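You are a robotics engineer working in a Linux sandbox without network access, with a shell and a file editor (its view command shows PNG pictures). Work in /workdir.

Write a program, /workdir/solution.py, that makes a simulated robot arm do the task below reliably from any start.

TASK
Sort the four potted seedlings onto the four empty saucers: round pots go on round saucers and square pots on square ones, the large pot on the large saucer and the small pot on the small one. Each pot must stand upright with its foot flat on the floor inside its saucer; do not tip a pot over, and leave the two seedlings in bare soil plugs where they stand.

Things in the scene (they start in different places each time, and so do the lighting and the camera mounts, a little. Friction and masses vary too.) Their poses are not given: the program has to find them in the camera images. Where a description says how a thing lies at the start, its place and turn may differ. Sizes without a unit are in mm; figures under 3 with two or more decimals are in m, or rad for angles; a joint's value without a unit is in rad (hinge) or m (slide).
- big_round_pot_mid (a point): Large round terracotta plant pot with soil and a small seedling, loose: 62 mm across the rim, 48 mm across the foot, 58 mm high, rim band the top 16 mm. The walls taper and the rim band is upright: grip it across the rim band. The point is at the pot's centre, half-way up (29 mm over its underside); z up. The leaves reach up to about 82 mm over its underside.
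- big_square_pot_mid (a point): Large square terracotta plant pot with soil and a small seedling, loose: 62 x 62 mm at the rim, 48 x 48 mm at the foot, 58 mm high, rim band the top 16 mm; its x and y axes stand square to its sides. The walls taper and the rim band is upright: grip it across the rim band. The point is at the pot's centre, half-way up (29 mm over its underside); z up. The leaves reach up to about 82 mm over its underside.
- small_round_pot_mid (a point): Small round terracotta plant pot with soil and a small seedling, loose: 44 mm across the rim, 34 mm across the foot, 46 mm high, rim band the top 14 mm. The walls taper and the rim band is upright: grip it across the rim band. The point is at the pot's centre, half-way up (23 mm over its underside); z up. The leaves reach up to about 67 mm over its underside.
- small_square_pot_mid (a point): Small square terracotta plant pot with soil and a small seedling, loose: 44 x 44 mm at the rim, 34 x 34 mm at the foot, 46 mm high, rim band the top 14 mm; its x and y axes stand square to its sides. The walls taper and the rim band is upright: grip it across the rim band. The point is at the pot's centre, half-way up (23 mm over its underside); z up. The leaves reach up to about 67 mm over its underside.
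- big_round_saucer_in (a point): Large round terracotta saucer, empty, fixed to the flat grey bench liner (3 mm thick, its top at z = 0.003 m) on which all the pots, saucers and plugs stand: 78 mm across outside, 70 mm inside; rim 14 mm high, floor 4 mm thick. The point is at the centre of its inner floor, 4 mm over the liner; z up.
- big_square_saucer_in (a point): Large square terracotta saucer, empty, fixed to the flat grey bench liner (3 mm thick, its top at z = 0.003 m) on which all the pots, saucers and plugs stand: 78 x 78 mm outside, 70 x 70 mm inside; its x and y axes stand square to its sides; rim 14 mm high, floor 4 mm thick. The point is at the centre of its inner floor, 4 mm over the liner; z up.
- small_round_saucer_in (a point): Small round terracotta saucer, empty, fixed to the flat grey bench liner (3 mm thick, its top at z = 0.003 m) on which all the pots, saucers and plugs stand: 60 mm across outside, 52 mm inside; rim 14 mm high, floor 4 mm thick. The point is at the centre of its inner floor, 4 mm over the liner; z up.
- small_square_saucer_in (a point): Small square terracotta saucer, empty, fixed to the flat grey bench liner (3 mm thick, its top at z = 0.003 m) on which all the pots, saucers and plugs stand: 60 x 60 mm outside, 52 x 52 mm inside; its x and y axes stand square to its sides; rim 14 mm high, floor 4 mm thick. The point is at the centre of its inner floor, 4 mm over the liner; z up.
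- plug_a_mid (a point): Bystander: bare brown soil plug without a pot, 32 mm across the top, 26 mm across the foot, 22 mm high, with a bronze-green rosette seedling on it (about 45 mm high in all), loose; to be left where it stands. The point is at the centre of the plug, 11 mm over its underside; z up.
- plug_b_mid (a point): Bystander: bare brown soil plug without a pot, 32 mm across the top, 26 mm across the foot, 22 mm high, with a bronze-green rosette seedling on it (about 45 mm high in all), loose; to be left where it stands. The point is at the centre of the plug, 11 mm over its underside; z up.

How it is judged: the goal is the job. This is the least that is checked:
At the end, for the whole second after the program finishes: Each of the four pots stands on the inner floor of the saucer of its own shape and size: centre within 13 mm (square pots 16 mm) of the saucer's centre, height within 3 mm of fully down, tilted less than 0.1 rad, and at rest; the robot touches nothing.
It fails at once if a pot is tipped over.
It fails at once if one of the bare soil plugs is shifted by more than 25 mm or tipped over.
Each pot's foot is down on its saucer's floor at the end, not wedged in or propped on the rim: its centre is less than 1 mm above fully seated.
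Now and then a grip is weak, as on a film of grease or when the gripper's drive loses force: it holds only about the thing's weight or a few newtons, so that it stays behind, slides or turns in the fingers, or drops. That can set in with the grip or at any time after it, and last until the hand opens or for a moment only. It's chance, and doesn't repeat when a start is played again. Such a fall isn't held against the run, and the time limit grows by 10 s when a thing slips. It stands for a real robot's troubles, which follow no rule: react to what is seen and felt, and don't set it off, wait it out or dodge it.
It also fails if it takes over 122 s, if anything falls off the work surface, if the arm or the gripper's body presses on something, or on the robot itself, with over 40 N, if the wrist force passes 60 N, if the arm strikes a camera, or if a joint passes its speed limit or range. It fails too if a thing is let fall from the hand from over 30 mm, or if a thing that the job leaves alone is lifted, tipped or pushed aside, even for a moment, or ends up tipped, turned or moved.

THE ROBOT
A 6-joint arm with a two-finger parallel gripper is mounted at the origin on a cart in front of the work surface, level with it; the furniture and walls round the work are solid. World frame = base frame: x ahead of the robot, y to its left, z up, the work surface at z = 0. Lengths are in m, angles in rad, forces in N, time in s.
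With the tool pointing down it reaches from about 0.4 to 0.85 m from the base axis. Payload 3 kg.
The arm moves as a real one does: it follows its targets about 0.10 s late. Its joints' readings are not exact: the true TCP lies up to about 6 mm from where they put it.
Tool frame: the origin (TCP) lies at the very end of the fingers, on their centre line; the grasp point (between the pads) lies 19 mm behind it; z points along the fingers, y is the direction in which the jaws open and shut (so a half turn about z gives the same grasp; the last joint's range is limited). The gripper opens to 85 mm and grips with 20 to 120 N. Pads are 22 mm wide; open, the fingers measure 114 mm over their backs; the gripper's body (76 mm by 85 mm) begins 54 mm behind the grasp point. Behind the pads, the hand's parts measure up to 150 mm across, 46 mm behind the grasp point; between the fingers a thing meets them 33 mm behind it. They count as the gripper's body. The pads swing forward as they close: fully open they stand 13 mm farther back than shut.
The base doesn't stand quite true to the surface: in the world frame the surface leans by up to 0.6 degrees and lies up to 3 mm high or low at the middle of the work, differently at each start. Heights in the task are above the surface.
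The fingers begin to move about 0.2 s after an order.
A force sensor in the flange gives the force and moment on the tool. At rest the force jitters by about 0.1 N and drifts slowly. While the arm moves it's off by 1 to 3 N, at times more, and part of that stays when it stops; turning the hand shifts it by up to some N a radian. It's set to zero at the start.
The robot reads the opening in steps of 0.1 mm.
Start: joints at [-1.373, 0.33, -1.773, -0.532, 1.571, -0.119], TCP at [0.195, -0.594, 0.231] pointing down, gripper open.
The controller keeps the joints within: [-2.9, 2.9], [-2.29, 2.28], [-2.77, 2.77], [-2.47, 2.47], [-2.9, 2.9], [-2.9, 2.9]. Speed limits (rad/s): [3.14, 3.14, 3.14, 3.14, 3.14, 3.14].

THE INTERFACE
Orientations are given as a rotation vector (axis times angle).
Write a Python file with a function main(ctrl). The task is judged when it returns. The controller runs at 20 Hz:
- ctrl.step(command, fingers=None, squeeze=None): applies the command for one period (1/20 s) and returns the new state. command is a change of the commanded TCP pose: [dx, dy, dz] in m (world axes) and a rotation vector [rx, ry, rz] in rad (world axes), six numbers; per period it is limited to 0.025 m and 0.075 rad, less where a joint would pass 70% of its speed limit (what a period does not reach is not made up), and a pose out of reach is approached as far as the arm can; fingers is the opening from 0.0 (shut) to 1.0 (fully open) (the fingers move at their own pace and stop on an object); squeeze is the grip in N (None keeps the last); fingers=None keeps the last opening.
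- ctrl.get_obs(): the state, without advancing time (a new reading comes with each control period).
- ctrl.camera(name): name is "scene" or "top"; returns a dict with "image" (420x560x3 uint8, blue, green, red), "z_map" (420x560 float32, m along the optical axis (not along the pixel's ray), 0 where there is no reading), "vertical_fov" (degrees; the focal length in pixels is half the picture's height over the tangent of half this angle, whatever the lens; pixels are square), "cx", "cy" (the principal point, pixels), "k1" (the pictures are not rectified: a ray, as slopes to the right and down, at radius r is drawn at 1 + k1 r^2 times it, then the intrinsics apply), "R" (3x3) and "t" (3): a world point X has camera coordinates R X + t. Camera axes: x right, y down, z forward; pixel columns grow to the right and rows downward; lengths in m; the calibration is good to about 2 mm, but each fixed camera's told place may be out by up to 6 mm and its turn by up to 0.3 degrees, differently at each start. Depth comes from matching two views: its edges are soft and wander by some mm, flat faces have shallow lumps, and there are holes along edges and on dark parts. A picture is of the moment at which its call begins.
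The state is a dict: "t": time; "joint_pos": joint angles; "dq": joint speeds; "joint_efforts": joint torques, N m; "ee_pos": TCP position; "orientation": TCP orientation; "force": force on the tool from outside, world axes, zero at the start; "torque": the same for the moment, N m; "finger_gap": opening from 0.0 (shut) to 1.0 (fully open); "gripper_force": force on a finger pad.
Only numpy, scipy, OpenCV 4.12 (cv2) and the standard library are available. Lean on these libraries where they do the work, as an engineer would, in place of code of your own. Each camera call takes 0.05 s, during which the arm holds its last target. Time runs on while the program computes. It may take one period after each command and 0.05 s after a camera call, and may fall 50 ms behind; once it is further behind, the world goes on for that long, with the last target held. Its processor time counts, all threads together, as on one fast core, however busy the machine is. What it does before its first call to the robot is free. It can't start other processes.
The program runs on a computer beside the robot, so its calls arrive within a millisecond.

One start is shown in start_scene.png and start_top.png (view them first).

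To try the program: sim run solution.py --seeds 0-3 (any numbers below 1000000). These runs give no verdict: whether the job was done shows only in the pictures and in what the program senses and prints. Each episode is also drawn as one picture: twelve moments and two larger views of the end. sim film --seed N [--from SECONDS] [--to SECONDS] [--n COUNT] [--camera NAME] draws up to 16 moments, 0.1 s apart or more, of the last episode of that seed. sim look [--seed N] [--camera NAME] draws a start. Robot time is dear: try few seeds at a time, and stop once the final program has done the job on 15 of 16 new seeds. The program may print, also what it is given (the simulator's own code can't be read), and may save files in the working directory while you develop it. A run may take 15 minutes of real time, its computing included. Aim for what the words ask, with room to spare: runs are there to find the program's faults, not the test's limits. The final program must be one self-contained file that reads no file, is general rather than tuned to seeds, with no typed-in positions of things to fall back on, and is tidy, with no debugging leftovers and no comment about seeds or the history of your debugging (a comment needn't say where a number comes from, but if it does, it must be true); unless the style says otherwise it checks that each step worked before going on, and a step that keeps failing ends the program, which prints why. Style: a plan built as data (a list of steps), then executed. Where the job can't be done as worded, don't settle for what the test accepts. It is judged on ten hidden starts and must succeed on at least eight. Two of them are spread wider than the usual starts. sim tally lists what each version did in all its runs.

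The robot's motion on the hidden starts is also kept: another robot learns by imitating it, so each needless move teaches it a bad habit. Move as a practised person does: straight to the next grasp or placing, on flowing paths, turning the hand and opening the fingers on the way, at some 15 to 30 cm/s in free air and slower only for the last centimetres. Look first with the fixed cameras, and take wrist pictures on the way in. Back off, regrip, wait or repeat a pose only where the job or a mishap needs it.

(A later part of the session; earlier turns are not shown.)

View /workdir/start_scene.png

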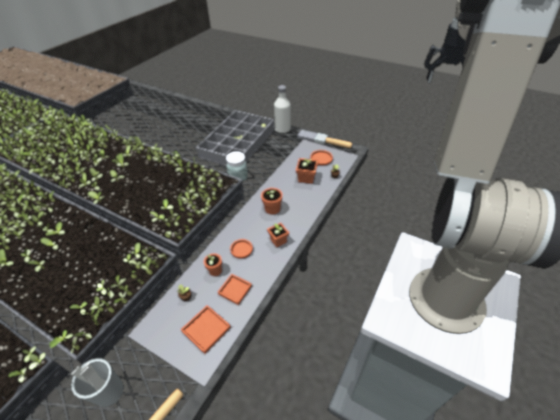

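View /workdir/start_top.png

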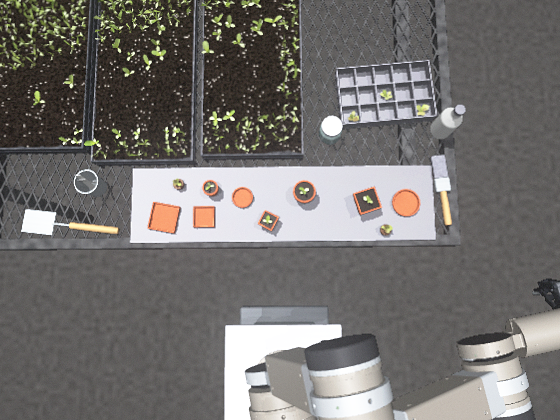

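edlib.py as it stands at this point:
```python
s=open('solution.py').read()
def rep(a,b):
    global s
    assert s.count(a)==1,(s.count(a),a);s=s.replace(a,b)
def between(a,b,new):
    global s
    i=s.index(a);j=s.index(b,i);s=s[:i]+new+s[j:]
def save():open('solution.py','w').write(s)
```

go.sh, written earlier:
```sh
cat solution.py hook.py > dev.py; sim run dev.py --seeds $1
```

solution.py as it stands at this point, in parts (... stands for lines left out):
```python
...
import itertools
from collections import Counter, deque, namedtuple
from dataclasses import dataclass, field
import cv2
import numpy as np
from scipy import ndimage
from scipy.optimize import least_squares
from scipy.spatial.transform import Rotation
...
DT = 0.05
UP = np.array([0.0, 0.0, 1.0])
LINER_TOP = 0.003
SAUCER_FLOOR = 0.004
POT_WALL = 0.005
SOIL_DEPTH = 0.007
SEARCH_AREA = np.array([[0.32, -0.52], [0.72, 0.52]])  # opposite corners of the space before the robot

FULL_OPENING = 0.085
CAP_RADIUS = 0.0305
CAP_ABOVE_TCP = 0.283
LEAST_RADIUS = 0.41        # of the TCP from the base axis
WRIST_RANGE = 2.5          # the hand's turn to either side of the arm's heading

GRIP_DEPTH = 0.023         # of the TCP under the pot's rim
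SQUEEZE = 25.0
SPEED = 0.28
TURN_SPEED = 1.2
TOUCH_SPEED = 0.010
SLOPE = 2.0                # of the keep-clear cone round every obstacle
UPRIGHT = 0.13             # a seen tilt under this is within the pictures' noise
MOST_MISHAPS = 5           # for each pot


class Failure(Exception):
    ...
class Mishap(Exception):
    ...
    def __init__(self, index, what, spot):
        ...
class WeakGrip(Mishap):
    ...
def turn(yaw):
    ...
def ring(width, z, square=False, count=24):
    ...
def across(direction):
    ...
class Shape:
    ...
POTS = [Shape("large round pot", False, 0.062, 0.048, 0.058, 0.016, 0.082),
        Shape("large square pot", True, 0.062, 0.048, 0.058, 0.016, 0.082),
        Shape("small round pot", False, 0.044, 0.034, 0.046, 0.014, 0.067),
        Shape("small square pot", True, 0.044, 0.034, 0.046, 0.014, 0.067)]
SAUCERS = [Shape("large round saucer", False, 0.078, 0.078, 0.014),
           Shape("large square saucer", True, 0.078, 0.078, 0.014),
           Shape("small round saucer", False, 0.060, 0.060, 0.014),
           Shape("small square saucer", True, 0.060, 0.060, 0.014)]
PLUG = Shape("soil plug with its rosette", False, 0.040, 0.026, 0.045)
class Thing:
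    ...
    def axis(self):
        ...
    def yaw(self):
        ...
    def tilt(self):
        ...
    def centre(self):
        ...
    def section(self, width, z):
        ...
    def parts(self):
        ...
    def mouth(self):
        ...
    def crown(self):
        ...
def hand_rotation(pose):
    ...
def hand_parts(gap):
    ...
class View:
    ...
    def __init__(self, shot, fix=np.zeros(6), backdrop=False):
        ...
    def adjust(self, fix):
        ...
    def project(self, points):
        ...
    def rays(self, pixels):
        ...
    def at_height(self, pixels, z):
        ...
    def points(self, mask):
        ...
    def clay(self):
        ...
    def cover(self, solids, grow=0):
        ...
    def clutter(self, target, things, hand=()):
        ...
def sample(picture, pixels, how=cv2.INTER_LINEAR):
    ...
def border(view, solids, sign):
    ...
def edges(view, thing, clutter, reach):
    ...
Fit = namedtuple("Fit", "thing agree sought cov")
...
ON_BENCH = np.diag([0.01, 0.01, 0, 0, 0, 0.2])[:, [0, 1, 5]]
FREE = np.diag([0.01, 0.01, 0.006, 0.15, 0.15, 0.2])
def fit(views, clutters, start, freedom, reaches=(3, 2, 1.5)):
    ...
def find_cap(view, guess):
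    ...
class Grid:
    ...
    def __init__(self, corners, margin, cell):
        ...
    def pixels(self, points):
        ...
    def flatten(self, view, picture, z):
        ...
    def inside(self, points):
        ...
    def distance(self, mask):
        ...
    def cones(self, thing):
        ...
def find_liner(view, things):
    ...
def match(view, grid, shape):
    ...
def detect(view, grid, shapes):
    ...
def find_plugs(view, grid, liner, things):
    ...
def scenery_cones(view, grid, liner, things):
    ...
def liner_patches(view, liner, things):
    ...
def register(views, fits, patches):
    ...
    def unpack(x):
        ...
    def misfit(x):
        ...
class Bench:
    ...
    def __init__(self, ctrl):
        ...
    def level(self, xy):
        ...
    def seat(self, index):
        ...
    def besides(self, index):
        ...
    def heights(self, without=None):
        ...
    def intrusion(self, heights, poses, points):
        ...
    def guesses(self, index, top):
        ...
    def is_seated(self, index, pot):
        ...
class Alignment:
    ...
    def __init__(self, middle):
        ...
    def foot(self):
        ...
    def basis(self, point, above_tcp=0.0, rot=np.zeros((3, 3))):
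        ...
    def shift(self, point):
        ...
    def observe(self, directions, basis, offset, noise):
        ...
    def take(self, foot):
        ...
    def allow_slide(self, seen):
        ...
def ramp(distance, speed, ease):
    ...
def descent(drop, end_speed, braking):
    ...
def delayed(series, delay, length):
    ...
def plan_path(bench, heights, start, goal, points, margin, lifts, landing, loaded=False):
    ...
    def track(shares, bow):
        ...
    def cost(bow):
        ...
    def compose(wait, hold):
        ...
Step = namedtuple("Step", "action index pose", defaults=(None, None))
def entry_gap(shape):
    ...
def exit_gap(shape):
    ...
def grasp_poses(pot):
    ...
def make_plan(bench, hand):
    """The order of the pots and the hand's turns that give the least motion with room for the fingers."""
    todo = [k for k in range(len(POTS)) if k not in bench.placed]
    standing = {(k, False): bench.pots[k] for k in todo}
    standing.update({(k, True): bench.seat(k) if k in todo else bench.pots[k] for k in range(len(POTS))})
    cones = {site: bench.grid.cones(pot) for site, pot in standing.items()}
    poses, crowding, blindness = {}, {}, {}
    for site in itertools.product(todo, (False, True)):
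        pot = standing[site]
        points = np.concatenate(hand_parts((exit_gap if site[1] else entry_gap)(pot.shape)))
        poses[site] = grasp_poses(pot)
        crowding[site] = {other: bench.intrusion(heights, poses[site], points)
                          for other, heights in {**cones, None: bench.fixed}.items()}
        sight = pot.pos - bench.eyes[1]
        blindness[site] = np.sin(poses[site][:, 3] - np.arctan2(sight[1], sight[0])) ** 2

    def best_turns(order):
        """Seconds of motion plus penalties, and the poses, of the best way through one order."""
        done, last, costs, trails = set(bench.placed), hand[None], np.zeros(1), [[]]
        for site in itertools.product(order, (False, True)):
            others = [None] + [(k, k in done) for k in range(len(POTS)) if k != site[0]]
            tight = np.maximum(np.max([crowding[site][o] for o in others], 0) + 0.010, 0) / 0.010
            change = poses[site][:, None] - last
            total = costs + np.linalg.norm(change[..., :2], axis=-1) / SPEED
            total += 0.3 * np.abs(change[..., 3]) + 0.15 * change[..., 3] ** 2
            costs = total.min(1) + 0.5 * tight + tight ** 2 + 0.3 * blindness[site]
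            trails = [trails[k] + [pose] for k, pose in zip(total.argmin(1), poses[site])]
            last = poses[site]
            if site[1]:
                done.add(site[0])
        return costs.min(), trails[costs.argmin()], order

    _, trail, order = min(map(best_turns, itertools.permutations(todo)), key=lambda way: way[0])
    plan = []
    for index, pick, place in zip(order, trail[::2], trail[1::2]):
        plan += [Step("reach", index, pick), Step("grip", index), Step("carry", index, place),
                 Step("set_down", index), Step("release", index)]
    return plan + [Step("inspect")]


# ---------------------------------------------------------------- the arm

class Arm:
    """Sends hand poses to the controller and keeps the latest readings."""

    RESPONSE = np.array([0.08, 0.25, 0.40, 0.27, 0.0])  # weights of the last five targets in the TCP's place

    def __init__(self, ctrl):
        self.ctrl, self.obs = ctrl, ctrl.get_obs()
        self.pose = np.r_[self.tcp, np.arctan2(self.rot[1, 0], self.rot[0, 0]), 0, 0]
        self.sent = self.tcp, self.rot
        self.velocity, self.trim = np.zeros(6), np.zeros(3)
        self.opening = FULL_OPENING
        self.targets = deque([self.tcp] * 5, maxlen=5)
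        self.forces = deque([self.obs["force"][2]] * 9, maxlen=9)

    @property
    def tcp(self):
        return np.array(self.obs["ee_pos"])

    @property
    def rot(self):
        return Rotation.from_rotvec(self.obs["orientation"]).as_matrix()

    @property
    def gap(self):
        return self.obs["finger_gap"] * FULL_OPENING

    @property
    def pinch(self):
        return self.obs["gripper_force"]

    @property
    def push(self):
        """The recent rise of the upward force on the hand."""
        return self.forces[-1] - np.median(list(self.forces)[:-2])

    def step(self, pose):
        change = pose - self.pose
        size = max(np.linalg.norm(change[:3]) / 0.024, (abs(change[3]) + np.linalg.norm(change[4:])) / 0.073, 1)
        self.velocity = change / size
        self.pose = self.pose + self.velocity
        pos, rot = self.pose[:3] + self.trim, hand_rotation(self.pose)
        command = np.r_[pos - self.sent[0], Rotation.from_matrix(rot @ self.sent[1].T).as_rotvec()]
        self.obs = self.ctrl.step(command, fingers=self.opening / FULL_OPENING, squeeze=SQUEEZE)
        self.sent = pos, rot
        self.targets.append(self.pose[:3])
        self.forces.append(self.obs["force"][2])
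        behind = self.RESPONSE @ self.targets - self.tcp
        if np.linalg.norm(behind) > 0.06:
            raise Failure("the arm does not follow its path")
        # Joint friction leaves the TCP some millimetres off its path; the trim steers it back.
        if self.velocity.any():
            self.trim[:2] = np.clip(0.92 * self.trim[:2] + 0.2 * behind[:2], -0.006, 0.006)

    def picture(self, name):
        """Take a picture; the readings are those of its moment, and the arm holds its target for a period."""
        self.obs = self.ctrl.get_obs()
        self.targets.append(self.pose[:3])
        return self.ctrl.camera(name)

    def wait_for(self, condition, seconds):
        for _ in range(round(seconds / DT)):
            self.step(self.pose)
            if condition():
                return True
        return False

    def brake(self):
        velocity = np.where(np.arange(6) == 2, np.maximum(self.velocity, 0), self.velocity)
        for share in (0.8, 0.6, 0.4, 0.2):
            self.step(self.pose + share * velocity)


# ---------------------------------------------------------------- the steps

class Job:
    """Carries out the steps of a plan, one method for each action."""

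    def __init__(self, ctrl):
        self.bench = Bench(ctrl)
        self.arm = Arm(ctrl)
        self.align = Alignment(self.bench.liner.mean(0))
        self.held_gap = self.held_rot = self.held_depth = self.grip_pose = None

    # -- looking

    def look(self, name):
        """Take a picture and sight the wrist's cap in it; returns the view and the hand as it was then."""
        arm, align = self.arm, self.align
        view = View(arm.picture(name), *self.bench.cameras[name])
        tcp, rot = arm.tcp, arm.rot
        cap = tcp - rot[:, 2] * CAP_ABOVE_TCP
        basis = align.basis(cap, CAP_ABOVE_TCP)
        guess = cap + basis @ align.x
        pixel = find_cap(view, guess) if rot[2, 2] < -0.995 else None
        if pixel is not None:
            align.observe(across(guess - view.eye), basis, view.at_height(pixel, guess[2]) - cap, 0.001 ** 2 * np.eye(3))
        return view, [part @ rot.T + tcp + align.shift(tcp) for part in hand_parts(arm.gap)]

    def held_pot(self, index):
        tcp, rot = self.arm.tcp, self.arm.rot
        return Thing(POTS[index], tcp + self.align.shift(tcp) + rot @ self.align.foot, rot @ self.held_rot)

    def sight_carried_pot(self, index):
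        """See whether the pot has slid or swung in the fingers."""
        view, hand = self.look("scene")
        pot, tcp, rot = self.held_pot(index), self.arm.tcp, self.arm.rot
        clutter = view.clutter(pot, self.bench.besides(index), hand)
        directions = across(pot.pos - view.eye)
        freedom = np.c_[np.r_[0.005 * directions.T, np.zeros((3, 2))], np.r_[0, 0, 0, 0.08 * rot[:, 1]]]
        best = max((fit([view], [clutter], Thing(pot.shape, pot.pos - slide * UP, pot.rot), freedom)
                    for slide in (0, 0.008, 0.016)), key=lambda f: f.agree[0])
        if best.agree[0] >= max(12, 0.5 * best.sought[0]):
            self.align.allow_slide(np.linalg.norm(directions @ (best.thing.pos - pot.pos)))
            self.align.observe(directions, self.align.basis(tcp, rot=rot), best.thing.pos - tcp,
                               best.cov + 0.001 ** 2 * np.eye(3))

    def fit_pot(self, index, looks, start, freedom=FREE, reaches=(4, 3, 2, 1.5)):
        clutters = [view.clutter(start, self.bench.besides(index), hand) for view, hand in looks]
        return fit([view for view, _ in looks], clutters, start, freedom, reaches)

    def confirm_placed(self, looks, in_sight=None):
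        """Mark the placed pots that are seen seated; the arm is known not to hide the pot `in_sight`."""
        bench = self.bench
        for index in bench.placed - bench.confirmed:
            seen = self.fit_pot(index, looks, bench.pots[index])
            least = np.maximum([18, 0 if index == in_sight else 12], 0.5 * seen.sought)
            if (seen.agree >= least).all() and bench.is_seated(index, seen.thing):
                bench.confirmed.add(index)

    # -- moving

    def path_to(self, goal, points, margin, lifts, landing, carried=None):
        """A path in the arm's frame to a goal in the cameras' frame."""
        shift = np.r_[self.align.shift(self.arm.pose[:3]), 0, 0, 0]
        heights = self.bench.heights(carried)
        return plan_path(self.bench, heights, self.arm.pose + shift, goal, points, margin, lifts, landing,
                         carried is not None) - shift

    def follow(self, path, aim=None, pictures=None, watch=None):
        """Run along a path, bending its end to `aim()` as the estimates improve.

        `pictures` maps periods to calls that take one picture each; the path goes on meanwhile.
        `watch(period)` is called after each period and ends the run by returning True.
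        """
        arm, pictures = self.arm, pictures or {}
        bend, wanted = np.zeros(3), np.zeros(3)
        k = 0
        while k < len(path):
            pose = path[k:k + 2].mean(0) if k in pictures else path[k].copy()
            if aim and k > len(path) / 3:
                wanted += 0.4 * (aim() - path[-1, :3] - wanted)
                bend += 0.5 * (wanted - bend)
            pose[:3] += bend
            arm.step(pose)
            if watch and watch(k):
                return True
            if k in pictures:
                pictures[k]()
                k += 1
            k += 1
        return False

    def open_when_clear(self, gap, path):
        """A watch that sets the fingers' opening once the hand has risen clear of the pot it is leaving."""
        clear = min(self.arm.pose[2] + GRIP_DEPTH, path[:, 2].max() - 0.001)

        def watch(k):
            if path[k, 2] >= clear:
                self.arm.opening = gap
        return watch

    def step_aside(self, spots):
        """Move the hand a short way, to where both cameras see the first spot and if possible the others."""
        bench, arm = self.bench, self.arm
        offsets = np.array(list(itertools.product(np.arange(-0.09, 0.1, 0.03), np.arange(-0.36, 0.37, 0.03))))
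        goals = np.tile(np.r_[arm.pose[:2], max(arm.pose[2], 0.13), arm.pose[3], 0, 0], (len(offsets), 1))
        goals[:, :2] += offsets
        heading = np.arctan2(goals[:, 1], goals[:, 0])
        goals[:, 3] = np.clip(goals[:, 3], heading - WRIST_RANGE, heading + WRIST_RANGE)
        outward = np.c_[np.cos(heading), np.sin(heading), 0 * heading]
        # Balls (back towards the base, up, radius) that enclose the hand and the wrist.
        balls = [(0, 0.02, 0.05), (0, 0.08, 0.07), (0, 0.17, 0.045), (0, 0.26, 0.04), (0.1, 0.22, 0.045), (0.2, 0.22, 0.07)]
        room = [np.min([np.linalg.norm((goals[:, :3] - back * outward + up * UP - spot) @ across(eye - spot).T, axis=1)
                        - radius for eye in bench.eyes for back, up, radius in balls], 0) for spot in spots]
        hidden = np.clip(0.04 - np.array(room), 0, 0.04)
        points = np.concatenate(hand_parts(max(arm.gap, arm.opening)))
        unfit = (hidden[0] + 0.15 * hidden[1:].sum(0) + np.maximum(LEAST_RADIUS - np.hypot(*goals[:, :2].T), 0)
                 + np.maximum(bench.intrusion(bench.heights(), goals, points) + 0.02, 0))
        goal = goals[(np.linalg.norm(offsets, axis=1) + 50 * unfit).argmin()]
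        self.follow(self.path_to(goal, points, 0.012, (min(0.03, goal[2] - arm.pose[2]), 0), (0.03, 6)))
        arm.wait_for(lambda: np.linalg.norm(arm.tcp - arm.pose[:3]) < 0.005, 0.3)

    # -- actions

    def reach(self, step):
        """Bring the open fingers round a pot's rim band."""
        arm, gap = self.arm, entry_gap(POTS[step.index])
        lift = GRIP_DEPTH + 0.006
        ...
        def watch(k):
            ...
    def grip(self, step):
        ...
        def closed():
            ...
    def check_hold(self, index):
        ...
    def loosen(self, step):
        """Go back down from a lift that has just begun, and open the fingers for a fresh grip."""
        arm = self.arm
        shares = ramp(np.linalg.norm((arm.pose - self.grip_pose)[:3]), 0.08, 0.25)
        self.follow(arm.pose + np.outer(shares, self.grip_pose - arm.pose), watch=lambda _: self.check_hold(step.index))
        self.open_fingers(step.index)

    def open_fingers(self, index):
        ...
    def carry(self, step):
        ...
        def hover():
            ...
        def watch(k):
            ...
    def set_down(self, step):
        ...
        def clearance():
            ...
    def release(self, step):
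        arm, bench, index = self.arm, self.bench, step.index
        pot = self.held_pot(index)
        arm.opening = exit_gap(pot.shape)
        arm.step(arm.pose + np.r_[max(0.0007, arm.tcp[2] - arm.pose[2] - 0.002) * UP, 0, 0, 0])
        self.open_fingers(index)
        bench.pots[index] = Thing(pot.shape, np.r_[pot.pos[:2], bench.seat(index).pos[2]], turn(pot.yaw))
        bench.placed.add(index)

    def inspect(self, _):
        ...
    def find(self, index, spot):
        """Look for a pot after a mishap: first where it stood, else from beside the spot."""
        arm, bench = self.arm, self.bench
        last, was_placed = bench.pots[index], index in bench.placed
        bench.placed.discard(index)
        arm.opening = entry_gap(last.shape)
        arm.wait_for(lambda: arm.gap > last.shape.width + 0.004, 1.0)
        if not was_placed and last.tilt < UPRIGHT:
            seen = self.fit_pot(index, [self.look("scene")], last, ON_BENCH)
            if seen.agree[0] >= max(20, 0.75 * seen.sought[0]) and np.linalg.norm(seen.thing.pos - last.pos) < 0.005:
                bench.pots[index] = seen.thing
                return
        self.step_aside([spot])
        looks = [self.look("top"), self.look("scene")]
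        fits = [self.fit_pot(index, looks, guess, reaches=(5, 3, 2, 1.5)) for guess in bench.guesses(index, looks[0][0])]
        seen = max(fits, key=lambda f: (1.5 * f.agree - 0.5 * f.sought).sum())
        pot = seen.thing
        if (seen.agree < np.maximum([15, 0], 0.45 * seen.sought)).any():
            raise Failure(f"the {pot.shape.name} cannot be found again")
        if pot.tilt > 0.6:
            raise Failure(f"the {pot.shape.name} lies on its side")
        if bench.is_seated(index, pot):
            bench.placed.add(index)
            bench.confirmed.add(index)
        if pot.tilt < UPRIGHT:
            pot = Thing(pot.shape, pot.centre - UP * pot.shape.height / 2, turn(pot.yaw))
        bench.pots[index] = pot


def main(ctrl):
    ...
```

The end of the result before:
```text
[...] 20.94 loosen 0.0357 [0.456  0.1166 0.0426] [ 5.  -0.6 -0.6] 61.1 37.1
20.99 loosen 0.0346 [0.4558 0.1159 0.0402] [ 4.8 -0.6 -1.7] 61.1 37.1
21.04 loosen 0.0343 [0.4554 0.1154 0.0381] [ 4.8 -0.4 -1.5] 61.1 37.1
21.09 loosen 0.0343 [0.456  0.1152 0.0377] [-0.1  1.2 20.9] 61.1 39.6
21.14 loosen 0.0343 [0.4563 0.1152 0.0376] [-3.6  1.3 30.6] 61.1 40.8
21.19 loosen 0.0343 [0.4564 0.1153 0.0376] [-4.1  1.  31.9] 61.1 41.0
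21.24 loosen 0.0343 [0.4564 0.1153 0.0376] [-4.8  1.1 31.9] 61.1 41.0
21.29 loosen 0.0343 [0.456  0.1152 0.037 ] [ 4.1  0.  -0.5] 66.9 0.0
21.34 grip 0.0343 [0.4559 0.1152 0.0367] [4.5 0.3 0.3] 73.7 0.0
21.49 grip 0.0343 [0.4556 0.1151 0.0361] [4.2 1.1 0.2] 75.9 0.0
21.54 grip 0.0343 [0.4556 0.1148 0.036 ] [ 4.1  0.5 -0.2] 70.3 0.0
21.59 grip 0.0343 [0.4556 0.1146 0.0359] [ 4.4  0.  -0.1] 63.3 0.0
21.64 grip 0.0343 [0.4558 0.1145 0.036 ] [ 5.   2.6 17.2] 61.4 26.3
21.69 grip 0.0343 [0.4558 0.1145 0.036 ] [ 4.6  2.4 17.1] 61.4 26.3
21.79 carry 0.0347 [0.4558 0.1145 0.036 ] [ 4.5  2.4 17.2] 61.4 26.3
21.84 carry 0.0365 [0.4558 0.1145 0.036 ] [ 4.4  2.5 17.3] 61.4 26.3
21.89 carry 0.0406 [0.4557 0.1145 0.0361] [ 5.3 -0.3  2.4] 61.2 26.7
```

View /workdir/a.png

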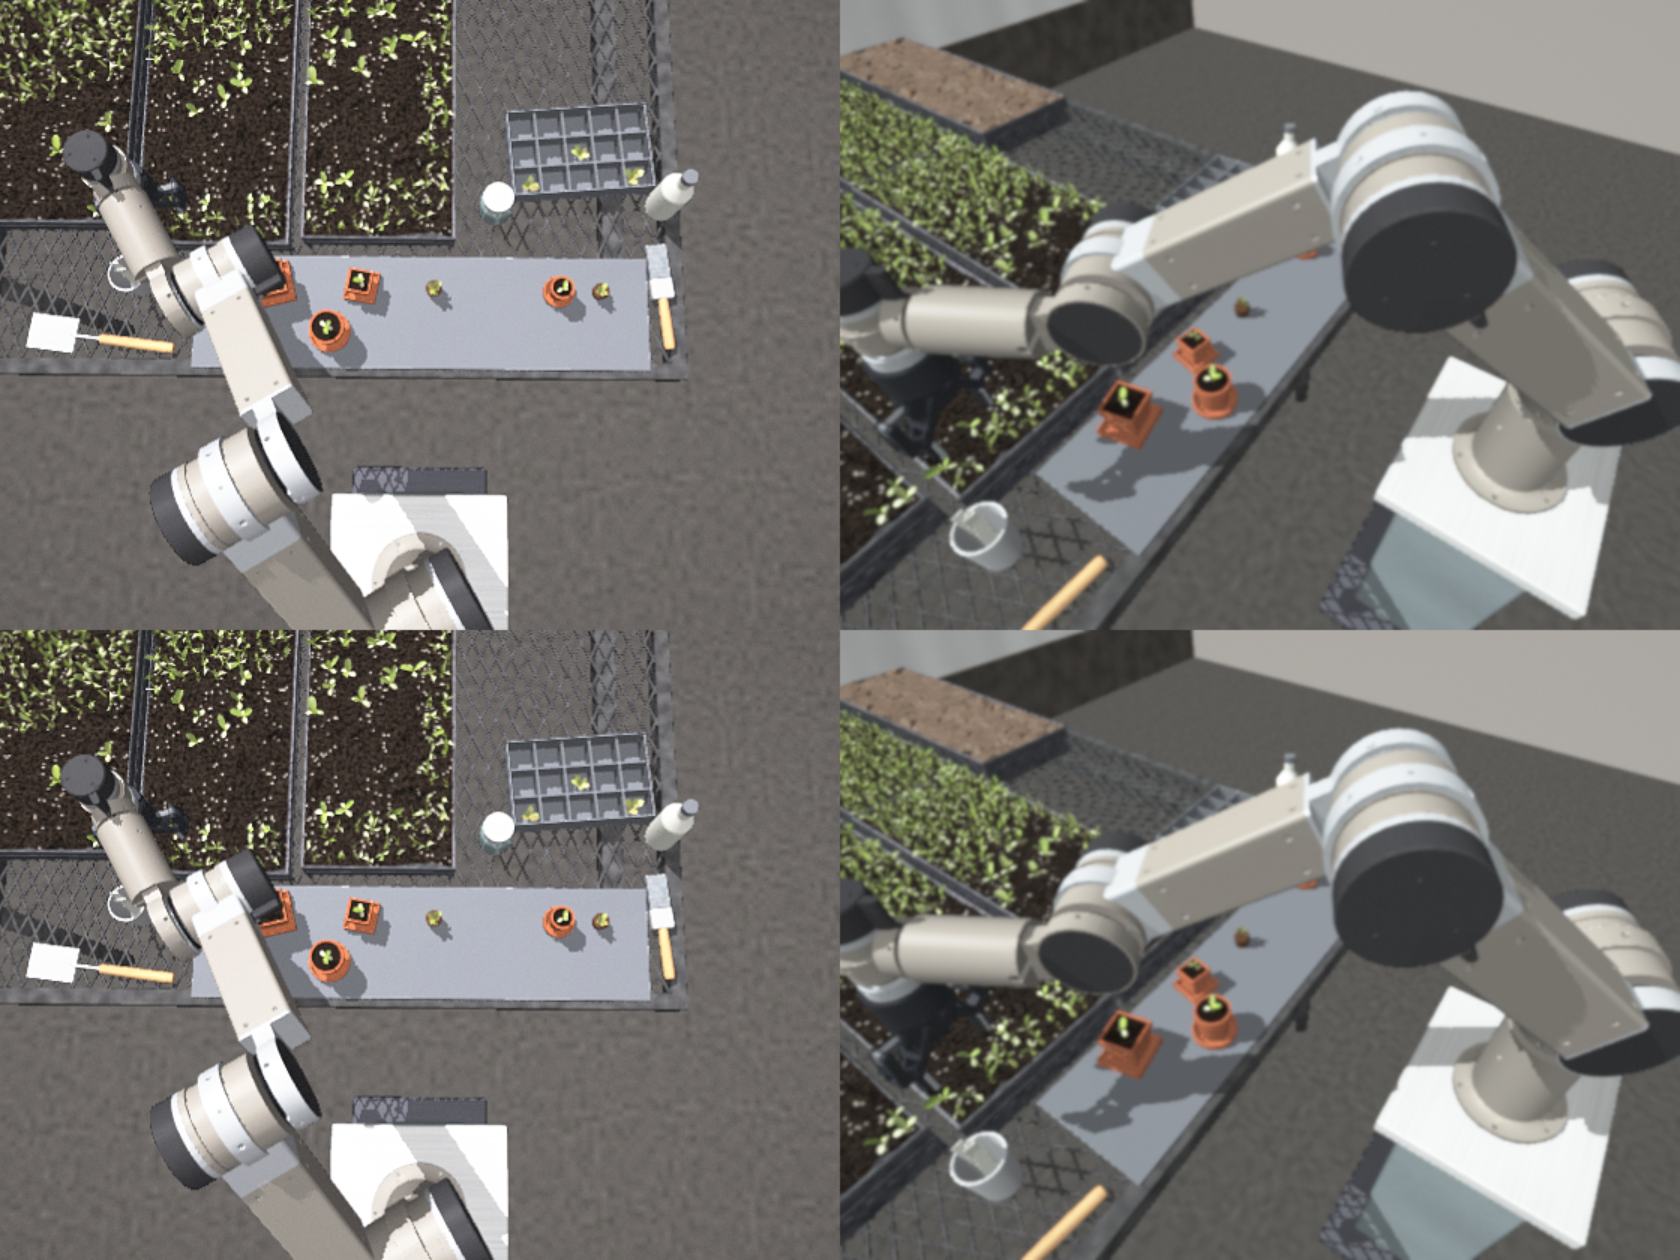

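```bash
cd /workdir; cat > t12.py <<'E'
import pickle,glob,numpy as np
np.set_printoptions(precision=4,suppress=True,linewidth=200)
O=[o for f in glob.glob('logs/*.pkl') for o in pickle.load(open(f,'rb'))['obs']]
q=np.array([o['joint_pos'] for o in O]);P=np.array([o['ee_pos'] for o in O])
r=P[:,0]*np.cos(q[:,0])+P[:,1]*np.sin(q[:,0]);l=-P[:,0]*np.sin(q[:,0])+P[:,1]*np.cos(q[:,0]);print(l.mean(),l.std(),q.min(0),q.max(0))
a=q[:,1];b=q[:,1]-q[:,2];print((b+q[:,3]).mean())
for y in(r,P[:,2]):
    A=np.c_[np.sin(a),np.cos(a),np.sin(b),np.cos(b),a*0+1];x=np.linalg.lstsq(A,y,rcond=None)[0];print(x,(A@x-y).std())
np.set_printoptions(precision=1)
O=pickle.load(open('logs/7904.pkl','rb'))['obs']
for a,b in((19.3,20.7),(12.6,13.9)):
    S=[o for o in O if a<o['t']<b];e=S[-5]['cmd'][:3]
    for o in S:print('%.2f'%o['t'],o['act'],(o['cmd'][:3]-e)*1e3,(o['ee_pos']-e)*1e3,o['force'][2].round(1),round(o['finger_gap']*85,1))
    print()
E
python3 t12.py
```

```text
0.07402225862530172 0.000166059230724126 [-1.3732 -0.2669 -2.6052 -1.642   1.5674 -0.9811] [ 0.534   0.8882 -1.1732 -0.4854  1.5721  2.1082]
1.570178731385662
[ 0.3595 -0.0057  0.3146  0.0005  0.2387] 0.0009881877624615637
[-0.0025  0.3561 -0.0002  0.3153  0.0554] 0.0010109306312347489
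19.34 reach [ -3.8 -47.8  41.6] [ -3.7 -82.8  40.4] 2.2 85.0
19.44 reach [ -2.8 -29.8  41.6] [ -4.8 -56.5  41.3] 0.9 85.0
19.49 reach [ -2.  -19.8  41.6] [ -3.5 -45.1  42.8] -0.5 85.0
19.54 reach [ -1.3 -11.9  39.9] [ -2.3 -33.4  43.5] 2.4 85.0
19.59 reach [-0.7 -6.3 36.4] [ -1.3 -23.4  42.9] 2.7 85.0
19.64 reach [-0.3 -2.7 31.1] [ -1.7 -15.7  39.7] 0.5 85.0
19.69 reach [-0.1 -0.9 24.1] [ -2.3 -10.1  34.9] -0.0 85.0
19.74 reach [-0.  -0.2 15.4] [-1.7 -6.4 29.6] 0.8 85.0
19.79 reach [ 0.  -0.   9.1] [-1.1 -4.1 22.7] 0.7 85.0
19.84 reach [ 0.  -0.   4.8] [-0.9 -2.8 15.7] 0.9 85.0
19.89 reach [ 0.  -0.   1.7] [-0.7 -2.1  9.8] 0.6 85.0
19.94 reach [ 0.   0.  -0.4] [-0.6 -1.6  5.4] 1.3 85.0
19.99 grip [ 0.   0.  -0.4] [-0.4 -1.3  2.4] -0.3 85.0
20.14 grip [ 0.   0.  -0.4] [0.3 0.5 0.2] 0.3 85.0
20.19 grip [ 0.   0.  -0.4] [0.3 1.  0.2] 0.3 79.5
20.24 grip [ 0.   0.  -0.4] [0.4 1.4 0.2] 0.5 72.9
20.29 grip [ 0.   0.  -0.4] [0.4 1.7 0.2] 1.6 66.0
20.34 grip [ 0.   0.  -0.4] [0.7 2.  0.5] 9.4 61.4
20.39 grip [ 0.   0.  -0.4] [0.7 2.1 0.5] 1.6 61.4
20.49 carry [0. 0. 0.] [0.6 2.3 0.5] 2.1 61.4
20.54 carry [0.  0.  1.7] [0.6 2.4 0.5] 0.6 61.2
20.59 carry [-0.  -0.2  5.8] [0.7 2.4 0.7] -3.0 61.5
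20.64 carry [-0.  -0.9 12.6] [1.1 2.4 2.9] -2.5 61.5
20.69 loosen [-0.  -0.9 12.3] [1.2 2.4 7. ] -2.1 61.1

12.64 carry [ 6.9  7.  36.1] [26.3 24.3 58.7] 0.5 43.0
12.74 carry [ 2.   2.2 26.6] [13.4 11.  42.8] -1.3 43.0
12.79 carry [ 0.6  0.8 21.6] [ 9.3  7.1 36.2] -1.0 43.0
12.84 carry [ 0.1  0.2 17.6] [ 6.1  4.1 30.1] -1.8 43.0
12.89 carry [-0.   0.  14.2] [ 4.   2.4 24.9] -0.7 43.0
12.94 carry [-0.   0.  11.5] [ 2.8  1.5 20.7] -0.3 43.0
12.99 carry [-0.   0.   9.2] [ 2.1  1.  17.3] -0.3 43.0
13.04 carry [-0.   0.   7.3] [ 1.5  0.6 14.4] -0.4 43.0
13.09 carry [-0.   0.   5.8] [ 0.5  0.4 11.7] 0.3 43.0
13.14 carry [-0.   0.   4.5] [-0.4  0.1  9.4] -0.5 43.0
13.19 carry [-0.   0.   3.4] [-1.  -0.2  7.5] -0.8 43.0
13.24 carry [-0.   0.   2.6] [-1.4 -0.4  5.9] -0.0 43.0
13.29 carry [-0.   0.   1.8] [-1.8 -0.4  4.5] -0.7 43.0
13.34 carry [0.  0.  1.3] [-2.1 -0.3  3.3] -0.5 43.0
13.39 set_down [0.  0.  0.8] [-2.5 -0.1  2.2] -0.7 43.0
13.44 set_down [0.  0.  0.3] [-2.7  0.3  1.2] 0.0 43.0
13.49 set_down [ 0.   0.  -0.2] [-3.1  0.6  0.2] 0.5 43.0
13.54 set_down [ 0.   0.  -0.7] [-3.   0.5 -0.4] 3.5 43.0
13.59 release [0. 0. 0.] [-2.2  0.  -0.7] 2.8 43.0
13.64 release [0. 0. 0.] [-1.  -0.6 -0.2] 0.1 43.0
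13.69 release [0. 0. 0.] [ 0.  -1.2  0.4] -0.2 43.0
13.74 release [0. 0. 0.] [ 0.7 -1.6  0.7] -0.4 43.0
13.79 release [0. 0. 0.] [ 1.1 -1.8  0.9] 0.4 48.7
13.84 reach [0.  0.  0.4] [ 1.3 -2.   1. ] -0.0 56.0
13.89 reach [0. 0. 2.] [ 1.4 -2.   1. ] 0.5 57.9
```

```bash
cd /workdir; cat > ed6.py <<'E'
from edlib import *
rep("        if self.velocity.any():\n            self.trim[:2] = np.clip(0.92 * self.trim[:2] + 0.2 * behind[:2], -0.006, 0.006)",
    "        self.trim[:2] = np.clip(0.7 * self.trim[:2] + 0.35 * behind[:2], -0.006, 0.006)")
between("    def step_aside","    # -- actions",'''    def withdraw(self, goal):
        arm = self.arm
        points = np.concatenate(hand_parts(max(arm.gap, arm.opening)))
        self.follow(self.path_to(goal, points, 0.012, (np.clip(goal[2] - arm.pose[2], 0, 0.03), 0), (0.04, 6)))
        arm.wait_for(lambda: np.linalg.norm(arm.tcp - arm.pose[:3]) < 0.005, 0.3)

    def step_aside(self, spots):
        """Move the hand a short way, to where both cameras see the first spot and if possible the others."""
        bench, arm = self.bench, self.arm
        low, high = bench.liner.min(0), bench.liner.max(0)
        xy = np.array(list(itertools.product(np.arange(low[0], high[0], 0.025), np.arange(low[1] - 0.15, high[1], 0.025))))
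        heading = np.arctan2(xy[:, 1], xy[:, 0])
        goals = np.zeros((len(xy), 6))
        goals[:, :2], goals[:, 2] = xy, max(arm.pose[2], 0.12)
        goals[:, 3] = np.clip(arm.pose[3], heading - WRIST_RANGE, heading + WRIST_RANGE)
        balls = goals[:, None, :3] + ARM_BALLS[:, :3] @ np.array([turn(h).T for h in heading])
        room = [np.min([np.linalg.norm((balls - spot) @ across(eye - spot).T, axis=2) - ARM_BALLS[:, 3]
                        for eye in bench.eyes], (0, 2)) for spot in spots]
        hidden = np.clip(0.04 - np.array(room), 0, 0.04)
        crowded = bench.intrusion(bench.heights(), goals, np.concatenate(hand_parts(FULL_OPENING))) + 0.02
        unfit = hidden[0] + 0.15 * hidden[1:].sum(0) + crowded.clip(0) + (LEAST_RADIUS - np.hypot(*xy.T)).clip(0)
        self.withdraw(goals[(np.linalg.norm(xy - arm.pose[:2], axis=1) + 50 * unfit).argmin()])

''')
rep("WRIST_RANGE = 2.5          # the hand's turn to either side of the arm's heading\n",'''WRIST_RANGE = 2.5          # the hand's turn to either side of the arm's heading
# Balls that enclose the hand, the wrist and the forearm: outward, leftward and up from the TCP, and radius.
ARM_BALLS = np.array([[0, 0, 0.02, 0.05], [0, 0, 0.08, 0.07], [0, 0, 0.17, 0.045], [0, 0, 0.26, 0.04],
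                      [-0.10, -0.01, 0.22, 0.045], [-0.20, -0.02, 0.22, 0.06], [-0.20, -0.11, 0.22, 0.06],
                      [-0.29, -0.09, 0.31, 0.055], [-0.38, -0.08, 0.40, 0.06]])
''')
between("        shares = ramp(np.linalg.norm((arm.pose - self.grip_pose)","        self.open_fingers(step.index)",'''        lift = arm.pose - self.grip_pose

        def watch(_):
            self.check_hold(step.index)
            return arm.push > 3.5

        if self.follow(self.grip_pose + np.outer(descent(lift[2], TOUCH_SPEED, 3.5) / lift[2], lift), watch=watch):
            arm.ease_off()
''')
rep('''        lift = arm.pose - self.grip_pose

        def''','''        lift = arm.pose - self.grip_pose + np.r_[1e-4 * UP, 0, 0, 0]

        def''')
rep("        arm.step(arm.pose + np.r_[max(0.0007, arm.tcp[2] - arm.pose[2] - 0.002) * UP, 0, 0, 0])\n","        arm.ease_off()\n")
rep('''    def brake(self):''','''    def ease_off(self):
        """Take back the part of the target that has run ahead into a contact."""
        self.step(self.pose + np.r_[max(0.0007, self.tcp[2] - self.pose[2] - 0.002) * UP, 0, 0, 0])

    def brake(self):''')
between("        self.step_aside([spot])","        if pot.tilt > 0.6",'''        self.step_aside([spot])
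        pot = self.search(index)
        if pot is None:
            self.withdraw(self.home)
            pot = self.search(index)
        if pot is None:
            raise Failure(f"the {last.shape.name} cannot be found again")
''')
rep('''    def confirm_placed''','''    def search(self, index):
        """A pot in whatever pose the two cameras see it, or None."""
        looks = [self.look("top"), self.look("scene")]
        guesses = self.bench.guesses(index, looks[0][0])
        seen = max((self.fit_pot(index, looks, guess, reaches=(5, 3, 2, 1.5)) for guess in guesses),
                   key=lambda f: (1.5 * f.agree - 0.5 * f.sought).sum())
        return seen.thing if (seen.agree >= np.maximum([15, 0], 0.5 * seen.sought)).all() else None

    def confirm_placed''')
rep("        self.align = Alignment(self.bench.liner.mean(0))\n","        self.home = self.arm.pose\n        self.align = Alignment(self.bench.liner.mean(0))\n")
save()
E
python3 ed6.py; rm logs/*; sh go.sh 6-10,12-14 > r.txt; grep -v -e "check . True" -e drawn r.txt | awk '!/ grip /' | cut -c1-130
```

```text
seed 6: ran (25.0 s, 0.25 s of it while the program computed)
  peaks (forces smoothed over 0.04 s; joint_speed as a share of its limit): {'wrist_N': 18.69, 'joint_speed': 0.34}
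  printed:
    5.80 carry 3 dgap 0.0 minF 26 foot [ 0.6  0.4 28. ] apex 62
    6.40 set_down 3 n 12 push 6.2 off [ 1.1 -0.2 -2.1]
    10.95 carry 0 dgap 0.0 minF 28 foot [-0.9  0.4 37. ] apex 74
    11.40 set_down 0 n 9 push 5.3 off [ 0.5 -0.2 -1.4]
    15.70 carry 2 dgap 0.0 minF 25 foot [-0.3  0.1 24.8] apex 61
    16.30 set_down 2 n 12 push 7.7 off [ 1.9 -0.  -0.5]
    21.80 carry 1 dgap 0.0 minF 29 foot [-0.7  0.6 36.3] apex 146
    22.25 set_down 1 n 9 push 7.9 off [-1.   0.3 -1.3]
    All four pots are seen seated in their saucers.
    log 1125
seed 7: ran (22.8 s, 0.25 s of it while the program computed)
  peaks (forces smoothed over 0.04 s; joint_speed as a share of its limit): {'wrist_N': 29.54, 'joint_speed': 0.44}
  printed:
    6.20 carry 0 dgap 0.0 minF 28 foot [-0.9  0.3 37.5] apex 141
    6.55 set_down 0 n 7 push 14.0 off [ 0.  -0.2  0.9]
    11.20 carry 2 dgap 0.0 minF 26 foot [-0.2  0.4 23.5] apex 131
    11.65 set_down 2 n 9 push 6.5 off [ 0.4 -0.4 -0.9]
    15.55 carry 1 dgap 0.0 minF 29 foot [-1.9  0.2 37.3] apex 73
    16.00 set_down 1 n 9 push 21.3 off [-0.8 -0.1 -0.9]
    19.75 carry 3 dgap 0.1 minF 25 foot [-0.5 -0.2 23.8] apex 86
    20.10 set_down 3 n 7 push 17.5 off [-0.1 -0.   0.9]
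    All four pots are seen seated in their saucers.
    log 0498
seed 8: ran (24.38 s, 0.23 s of it while the program computed)
  peaks (forces smoothed over 0.04 s; joint_speed as a share of its limit): {'wrist_N': 32.03, 'joint_speed': 0.46}
  printed:
    5.18 carry 1 dgap 0.0 minF 27 foot [ 4.   0.  38.8] apex 74
    5.73 set_down 1 n 11 push 6.0 off [ 1.1 -0.5 -1.6]
    9.98 carry 2 dgap 0.0 minF 26 foot [-1.7  0.4 24.3] apex 122
    10.33 set_down 2 n 7 push 16.1 off [-1.2  0.3 -1. ]
    14.73 carry 0 dgap 0.1 minF 24 foot [-1.3  0.5 35.9] apex 118
    15.08 set_down 0 n 7 push 21.1 off [-0.2 -0.4  0.7]
    17.48 carry 3 dgap 0.4 minF 5 foot [ 0.1 -0.  23.8] apex 28
    carry: the small square pot was felt to slip as it was lifted
    21.28 carry 3 dgap 0.5 minF 9 foot [ 1.3 -0.3 32.2] apex 119
    21.73 set_down 3 n 9 push 11.0 off [-1.4  1.1 -2.4]
    All four pots are seen seated in their saucers.
    log 5645
seed 9: ran (23.06 s, 0.26 s of it while the program computed)
  peaks (forces smoothed over 0.04 s; joint_speed as a share of its limit): {'wrist_N': 30.95, 'joint_speed': 0.61}
  printed:
    6.51 carry 0 dgap 0.1 minF 28 foot [-1.3  0.4 37.2] apex 127
    6.71 set_down 0 n 4 push 11.7 off [1.6 0.6 3.8]
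    11.26 carry 2 dgap 0.4 minF 14 foot [ 1.4 -0.2 24.6] apex 112
    11.91 set_down 2 n 13 push 0.9 off [-2.1  0.5 -4.8]
    15.61 carry 1 dgap 0.1 minF 25 foot [ 2.8  0.5 34.8] apex 100
    15.91 set_down 1 n 6 push 13.6 off [-0.8  0.1  1.3]
    19.96 carry 3 dgap 0.0 minF 26 foot [ 0.2  0.9 25.3] apex 101
    20.36 set_down 3 n 8 push 19.1 off [-0.5  0.1 -0.1]
    All four pots are seen seated in their saucers.
    log 4751
seed 10: ran (21.99 s, 0.39 s of it while the program computed)
  peaks (forces smoothed over 0.04 s; joint_speed as a share of its limit): {'wrist_N': 26.25, 'joint_speed': 0.53}
  printed:
    5.04 carry 3 dgap 0.0 minF 26 foot [ 0.1  0.  26.6] apex 93
    5.54 set_down 3 n 10 push 4.3 off [ 1.1 -0.6 -1. ]
    10.24 carry 2 dgap 0.0 minF 26 foot [-1.1  1.  25.6] apex 90
    10.79 set_down 2 n 11 push 16.5 off [ 0.1 -0.1 -1.3]
    14.39 carry 1 dgap 0.0 minF 29 foot [-0.8  0.9 36.9] apex 73
    14.74 set_down 1 n 7 push 9.3 off [-1.1  0.1 -0.8]
    18.69 carry 0 dgap 0.0 minF 27 foot [-0.8  0.6 37.2] apex 75
    19.04 set_down 0 n 7 push 4.4 off [ 0.6  0.2 -0.3]
    All four pots are seen seated in their saucers.
    log 7351
seed 12: ran (23.82 s, 0.38 s of it while the program computed)
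  peaks (forces smoothed over 0.04 s; joint_speed as a share of its limit): {'wrist_N': 18.31, 'joint_speed': 0.38}
  printed:
    4.92 carry 2 dgap 0.0 minF 26 foot [-2.1  0.3 25.5] apex 61
    5.58 set_down 2 n 13 push 7.8 off [ 1.5 -1.  -1.3]
    10.57 carry 0 dgap 0.0 minF 28 foot [ 0.5  0.8 36.5] apex 117
    10.88 set_down 0 n 6 push 12.7 off [-0.7 -0.4  0.2]
    14.93 carry 1 dgap 0.0 minF 29 foot [-0.2  0.3 35.9] apex 132
    15.22 set_down 1 n 6 push 14.1 off [-0.7 -0.2  0.4]
    20.77 carry 3 dgap 0.0 minF 26 foot [ 0.2  0.5 25.5] apex 97
    21.18 set_down 3 n 8 push 8.4 off [-0.8  0.4 -0.6]
    All four pots are seen seated in their saucers.
    log 1022
seed 13: ran (22.22 s, 0.28 s of it while the program computed)
  peaks (forces smoothed over 0.04 s; joint_speed as a share of its limit): {'wrist_N': 30.21, 'joint_speed': 0.29}
  printed:
    5.62 carry 2 dgap 0.0 minF 26 foot [ 0.   0.5 24.8] apex 61
    6.08 set_down 2 n 9 push 18.3 off [-0.2 -0.2 -0.4]
    10.07 carry 1 dgap 0.0 minF 29 foot [-0.7  0.5 36.2] apex 74
    10.47 set_down 1 n 8 push 16.0 off [-0.8 -0.7 -0.6]
    15.32 carry 0 dgap 0.1 minF 23 foot [-0.9  0.2 36.2] apex 107
    15.62 set_down 0 n 6 push 5.3 off [-0.5  0.1  0.1]
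    19.12 carry 3 dgap 0.0 minF 26 foot [-0.7  0.8 25.4] apex 60
    19.57 set_down 3 n 9 push 19.9 off [-0.3  0.1 -0.4]
    All four pots are seen seated in their saucers.
    log 8447
seed 14: ran (22.36 s, 0.31 s of it while the program computed)
  peaks (forces smoothed over 0.04 s; joint_speed as a share of its limit): {'wrist_N': 29.01, 'joint_speed': 0.33}
  printed:
    4.86 carry 2 dgap 0.0 minF 26 foot [-0.6  0.4 25.3] apex 61
    5.76 set_down 2 n 18 push 1.4 off [-0.3 -0.  -5.1]
    10.16 carry 1 dgap 0.0 minF 29 foot [-1.4  0.4 36.9] apex 75
    10.51 set_down 1 n 7 push 18.4 off [-0.2 -0.1  0.9]
    14.61 carry 3 dgap 0.1 minF 26 foot [ 1.5  0.5 22.8] apex 61
    15.06 set_down 3 n 9 push 19.2 off [-0.1  0.2  0.5]
    19.21 carry 0 dgap 0.0 minF 28 foot [-0.7  0.4 37.2] apex 72
    19.56 set_down 0 n 7 push 11.0 off [-0.9 -0.4 -0.4]
    All four pots are seen seated in their saucers.
    log 2641
8 run
```

```bash
cd /workdir; cat > fault.py <<'E'

# ---- fault injection (dev only)
ST={'n':0,'k':0}
_carry=Job.carry;_ws=W.step;_seat=Bench.seat
def carry(self,step):
    ST['n']+=1;ST['k']=0;ST['goal']=step.pose[:2].copy();ST['from']=self.arm.tcp[:2];ST['open']=0
    if ST['n'] in RIM:
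        s=self.bench.saucers[step.index];old=s.pos.copy();s.pos=old+s.rot@np.array([.014,0,0])*(-1)**ST['n'];ev('INJECT rim',step.index)
        try:return _carry(self,step)
        finally:s.pos=old
    return _carry(self,step)
Job.carry=carry
def ws(s,cmd,**k):
    if CUR['act']=='carry' and ST['n'] in DROP:
        left=np.linalg.norm(CUR['job'].arm.tcp[:2]-ST['goal'])/np.linalg.norm(ST['from']-ST['goal'])
        if left<DROP[ST['n']] and ST['open']<2:
            if not ST['open']:ev('INJECT drop at',CUR['job'].arm.tcp*1e3)
            ST['open']+=1;k['fingers']=1.
    return _ws(s,cmd,**k)
W.step=ws
_se=Job.search
def se(self,i):
    p=_se(self,i);ev('search',i,None if p is None else (p.pos*1e3,round(p.tilt,2)));return p
Job.search=se
E
cat > gof.sh <<'E'
(cat solution.py hook.py; echo "$2"; cat fault.py) > devf.py; sim run devf.py --seeds $1
E
sh gof.sh 15-16 "RIM={1,2,3};DROP={}" | grep -v " carry [0-9]" | cut -c1-140; sh gof.sh 17-18 "RIM=();DROP={1:.7,3:.3,5:.6}" | grep -v " carry [0-9]"| cut -c1-140
```

```text
seed 15: ran (31.74 s, 0.69 s of it while the program computed)
  peaks (forces smoothed over 0.04 s; joint_speed as a share of its limit): {'wrist_N': 26.45, 'joint_speed': 0.46}
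  printed:
    3.87 grip 2 gap 42.8 F 26 shift [-2.  -3.   1.5] foot [ 0.9  0.3 25.7]
    3.87 INJECT rim 2
    5.42 set_down 2 n 0 push 6.6 off [-14.5  -0.2  11.3]
    7.67 grip 0 gap 60.8 F 28 shift [-3.  -1.9  2.8] foot [ 0.7  0.3 36.3]
    7.67 INJECT rim 0
    8.97 set_down 0 n 0 push 21.5 off [14.9  0.3  9.8]
    11.67 grip 1 gap 61.4 F 26 shift [-2.7 -2.5  2.4] foot [ 0.3 -0.5 35.9]
    11.67 INJECT rim 1
    13.77 set_down 1 n 0 push 7.3 off [-12.2  -2.1   5.7]
    15.97 grip 3 gap 43.4 F 26 shift [-2.9 -1.1  1.5] foot [-1.4 -0.6 24.8]
    18.67 set_down 3 n 9 push 8.8 off [-0.4  0.1 -0.6]
    19.87   check 0 False [12.   2.1  5. ] rim [ 0.4 -1.1] tilt 0.21 [56 85] [56 87]
    19.87   check 1 False [-14.3   1.2   3.4] rim [-1.3 -0.7] tilt 0.23 [47 49] [47 59]
    19.87   check 2 False [ -8.7   6.8 -10.2] rim [-14.2   3.4] tilt 0.14 [10  9] [36 37]
    19.87   check 3 True [-1.6 -1.9 -1.7] rim [-1.7 -0.6] tilt 0.03 [32 13] [32 18]
    20.37   check 0 False [12.   2.2  5.1] rim [ 0.4 -1.1] tilt 0.21 [56 86] [56 87]
    20.37   check 1 False [-14.4   1.2   3.5] rim [-1.3 -0.7] tilt 0.23 [47 49] [47 59]
    20.37   check 2 False [ -8.7   6.8 -10.2] rim [-14.2   3.4] tilt 0.14 [10  9] [36 37]
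    inspect: the large square pot is not seen seated in its saucer
    21.17 search 1 (array([ 491.5, -207. ,    7.2]), np.float64(0.23))
    21.17 find 1 [ 491.5 -207.     7.2] tilt 0.23
    23.57 grip 1 gap 61.2 F 29 shift [-2.5 -1.2  1.5] foot [ 0.4  0.2 35.9]
    25.42 set_down 1 n 11 push 11.8 off [-0.6 -0.1 -2.5]
    26.72   check 0 False [12.   2.1  5. ] rim [ 0.4 -1.1] tilt 0.21 [56 85] [56 87]
    26.72   check 1 True [-1.9  0.6 -2.8] rim [-0.7 -2.4] tilt 0.06 [49 51] [49 62]
    26.72   check 2 False [ -8.8   6.8 -10.2] rim [-14.2   3.4] tilt 0.14 [10  9] [36 37]
    27.22   check 0 False [12.   2.   5.1] rim [ 0.4 -1.1] tilt 0.21 [56 86] [56 87]
    27.22   check 2 False [-11.8   4.7   0.3] rim [-11.6   5.5] tilt 0.02 [4 0] [39 24]
    inspect: the small round pot is not seen seated in its saucer
    27.77 search 2 None
    30.21 search 2 (array([504.5, 110.2,  30. ]), np.float64(1.39))
    30.21 find 2 [442.1 117.9   7.2] tilt 0.00
    Stopped: the small round pot lies on its side.
    log 8144
seed 16: ran (35.97 s, 0.57 s of it while the program computed)
  peaks (forces smoothed over 0.04 s; joint_speed as a share of its limit): {'wrist_N': 41.59, 'joint_speed': 0.61}
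  printed:
    4.27 grip 3 gap 43.4 F 26 shift [-0.8 -1.   0.3] foot [-0.8  0.4 24.7]
    4.27 INJECT rim 3
    6.07 set_down 3 n 0 push 39.0 off [-13.5  -2.6  10.6]
    8.17 grip 0 gap 61.0 F 23 shift [-1.8 -1.   0.2] foot [-0.1  0.2 35.6]
    8.17 INJECT rim 0
    9.52 set_down 0 n 0 push 13.2 off [13.8  0.4  9.3]
    11.67 grip 1 gap 61.2 F 29 shift [-1.9 -0.4  0. ] foot [ 0.1  0.4 36.8]
    11.67 INJECT rim 1
    13.47 set_down 1 n 0 push 29.9 off [-12.7   1.7   9.9]
    15.02   check 1 True [-7.9 -0.6 -1. ] rim [-8.2 -0.7] tilt 0.00 [60 90] [61 90]
    15.42 grip 2 gap 42.8 F 26 shift [-2.1  0.   0. ] foot [-1.   0.1 25. ]
    19.07 set_down 2 n 8 push 14.9 off [-0.4  0.  -0. ]
    20.32   check 0 False [12.9  1.8  4.6] rim [0.5 0.5] tilt 0.22 [39 59] [39 62]
    20.32   check 2 True [ 0.4  3.5 -1.1] rim [0.8 0.7] tilt 0.06 [23 23] [23 29]
    20.32   check 3 False [-13.    1.2   4. ] rim [2.  1.2] tilt 0.33 [25 30] [27 35]
    20.82   check 0 False [12.8  1.8  4.6] rim [0.5 0.5] tilt 0.21 [39 59] [39 62]
    20.82   check 3 False [-13.    1.1   4. ] rim [2.  1.2] tilt 0.33 [25 30] [27 35]
    inspect: the small square pot is not seen seated in its saucer
    21.37 search 3 (array([ 493.4, -163.3,   10.6]), np.float64(0.33))
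    21.37 find 3 [ 493.4 -163.3   10.6] tilt 0.33
    23.54 grip 3 gap 43.5 F 24 shift [-2.1 -0.7  0. ] foot [-1.   0.  24.3]
    carry: the small square pot was felt to slip as it was lifted
    24.89 grip 3 gap 43.4 F 29 shift [-2.1 -0.8  0. ] foot [ 0.5 -0.  24.5]
    26.64 set_down 3 n 8 push 4.7 off [-0.1 -0.4 -0.9]
    27.99   check 0 False [12.7  1.9  4.6] rim [0.5 0.5] tilt 0.21 [39 60] [39 62]
    27.99   check 3 True [-1.4 -0.3 -0.2] rim [ 1.7 -1.1] tilt 0.07 [30 35] [30 40]
    28.49   check 0 False [12.7  1.9  4.6] rim [0.5 0.5] tilt 0.21 [39 59] [39 62]
    inspect: the large round pot is not seen seated in its saucer
    29.29 search 0 (array([456.9,  30.2,  11. ]), np.float64(0.21))
    29.29 find 0 [456.9  30.2  11. ] tilt 0.21
    31.77 grip 0 gap 61.0 F 27 shift [-2.2 -0.4  0.5] foot [-0.9  0.2 36.1]
    33.17 set_down 0 n 3 push 5.8 off [ 1.1 -0.4  1.8]
    34.57   check 0 True [ 0.2 -4.1  0.2] rim [ 3.3 -4.5] tilt 0.05 [37 58] [37 60]
    All four pots are seen seated in their saucers.
    log 0915
seed 15 drawn, picture: /workdir/pics/film_49_15.png
seed 16 drawn, picture: /workdir/pics/film_49_16.png
2 run
seed 17: ran (22.87 s, 0.72 s of it while the program computed)
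  peaks (forces smoothed over 0.04 s; joint_speed as a share of its limit): {'wrist_N': 9.08, 'joint_speed': 0.39}
  printed:
    2.85 grip 2 gap 42.8 F 26 shift [0.8 2.2 1.7] foot [-2.   0.3 25.4]
    4.15 INJECT drop at [ 480.8 -159.    89.7]
    carry: the small round pot slipped out of the fingers
    6.55 search 2 None
    9.61 search 2 (array([498.1, -86.8,   3.3]), np.float64(0.03))
    9.61 find 2 [497.8 -87.5   3.3] tilt 0.00
    13.29 grip 0 gap 61.0 F 25 shift [-1.7  3.4  1.8] foot [ 0.9  0.7 36.1]
    15.54 set_down 0 n 8 push 5.5 off [-0.4 -0.3 -1.3]
    17.69 grip 3 gap 43.4 F 26 shift [-2.3  3.3  1.6] foot [-0.1  0.4 24.8]
    18.94 INJECT drop at [528.8 281.3 128.5]
    carry: the small square pot slipped out of the fingers
    21.29 search 3 (array([521.9, 390.8,  37.1]), np.float64(1.87))
    21.29 find 3 [518.   76.5   4.2] tilt 0.00
    Stopped: the small square pot lies on its side.
    log 2579
seed 18: ran (7.99 s, 0.39 s of it while the program computed)
  peaks (forces smoothed over 0.04 s; joint_speed as a share of its limit): {'wrist_N': 10.43, 'joint_speed': 0.2}
  printed:
    2.94 grip 2 gap 42.8 F 26 shift [ 1.8  2.3 -4.6] foot [-2.2 -0.  25.3]
    4.24 INJECT drop at [ 535.6 -163.8  114.6]
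    carry: the small round pot slipped out of the fingers
    6.49 search 2 (array([497.6, -65.8,  38.6]), np.float64(1.97))
    6.49 find 2 [ 532.2 -367.1   -0.8] tilt 0.00
    Stopped: the small round pot lies on its side.
    log 0571
seed 17 drawn, picture: /workdir/pics/film_51_17.png
seed 18 drawn, picture: /workdir/pics/film_51_18.png
2 run
```

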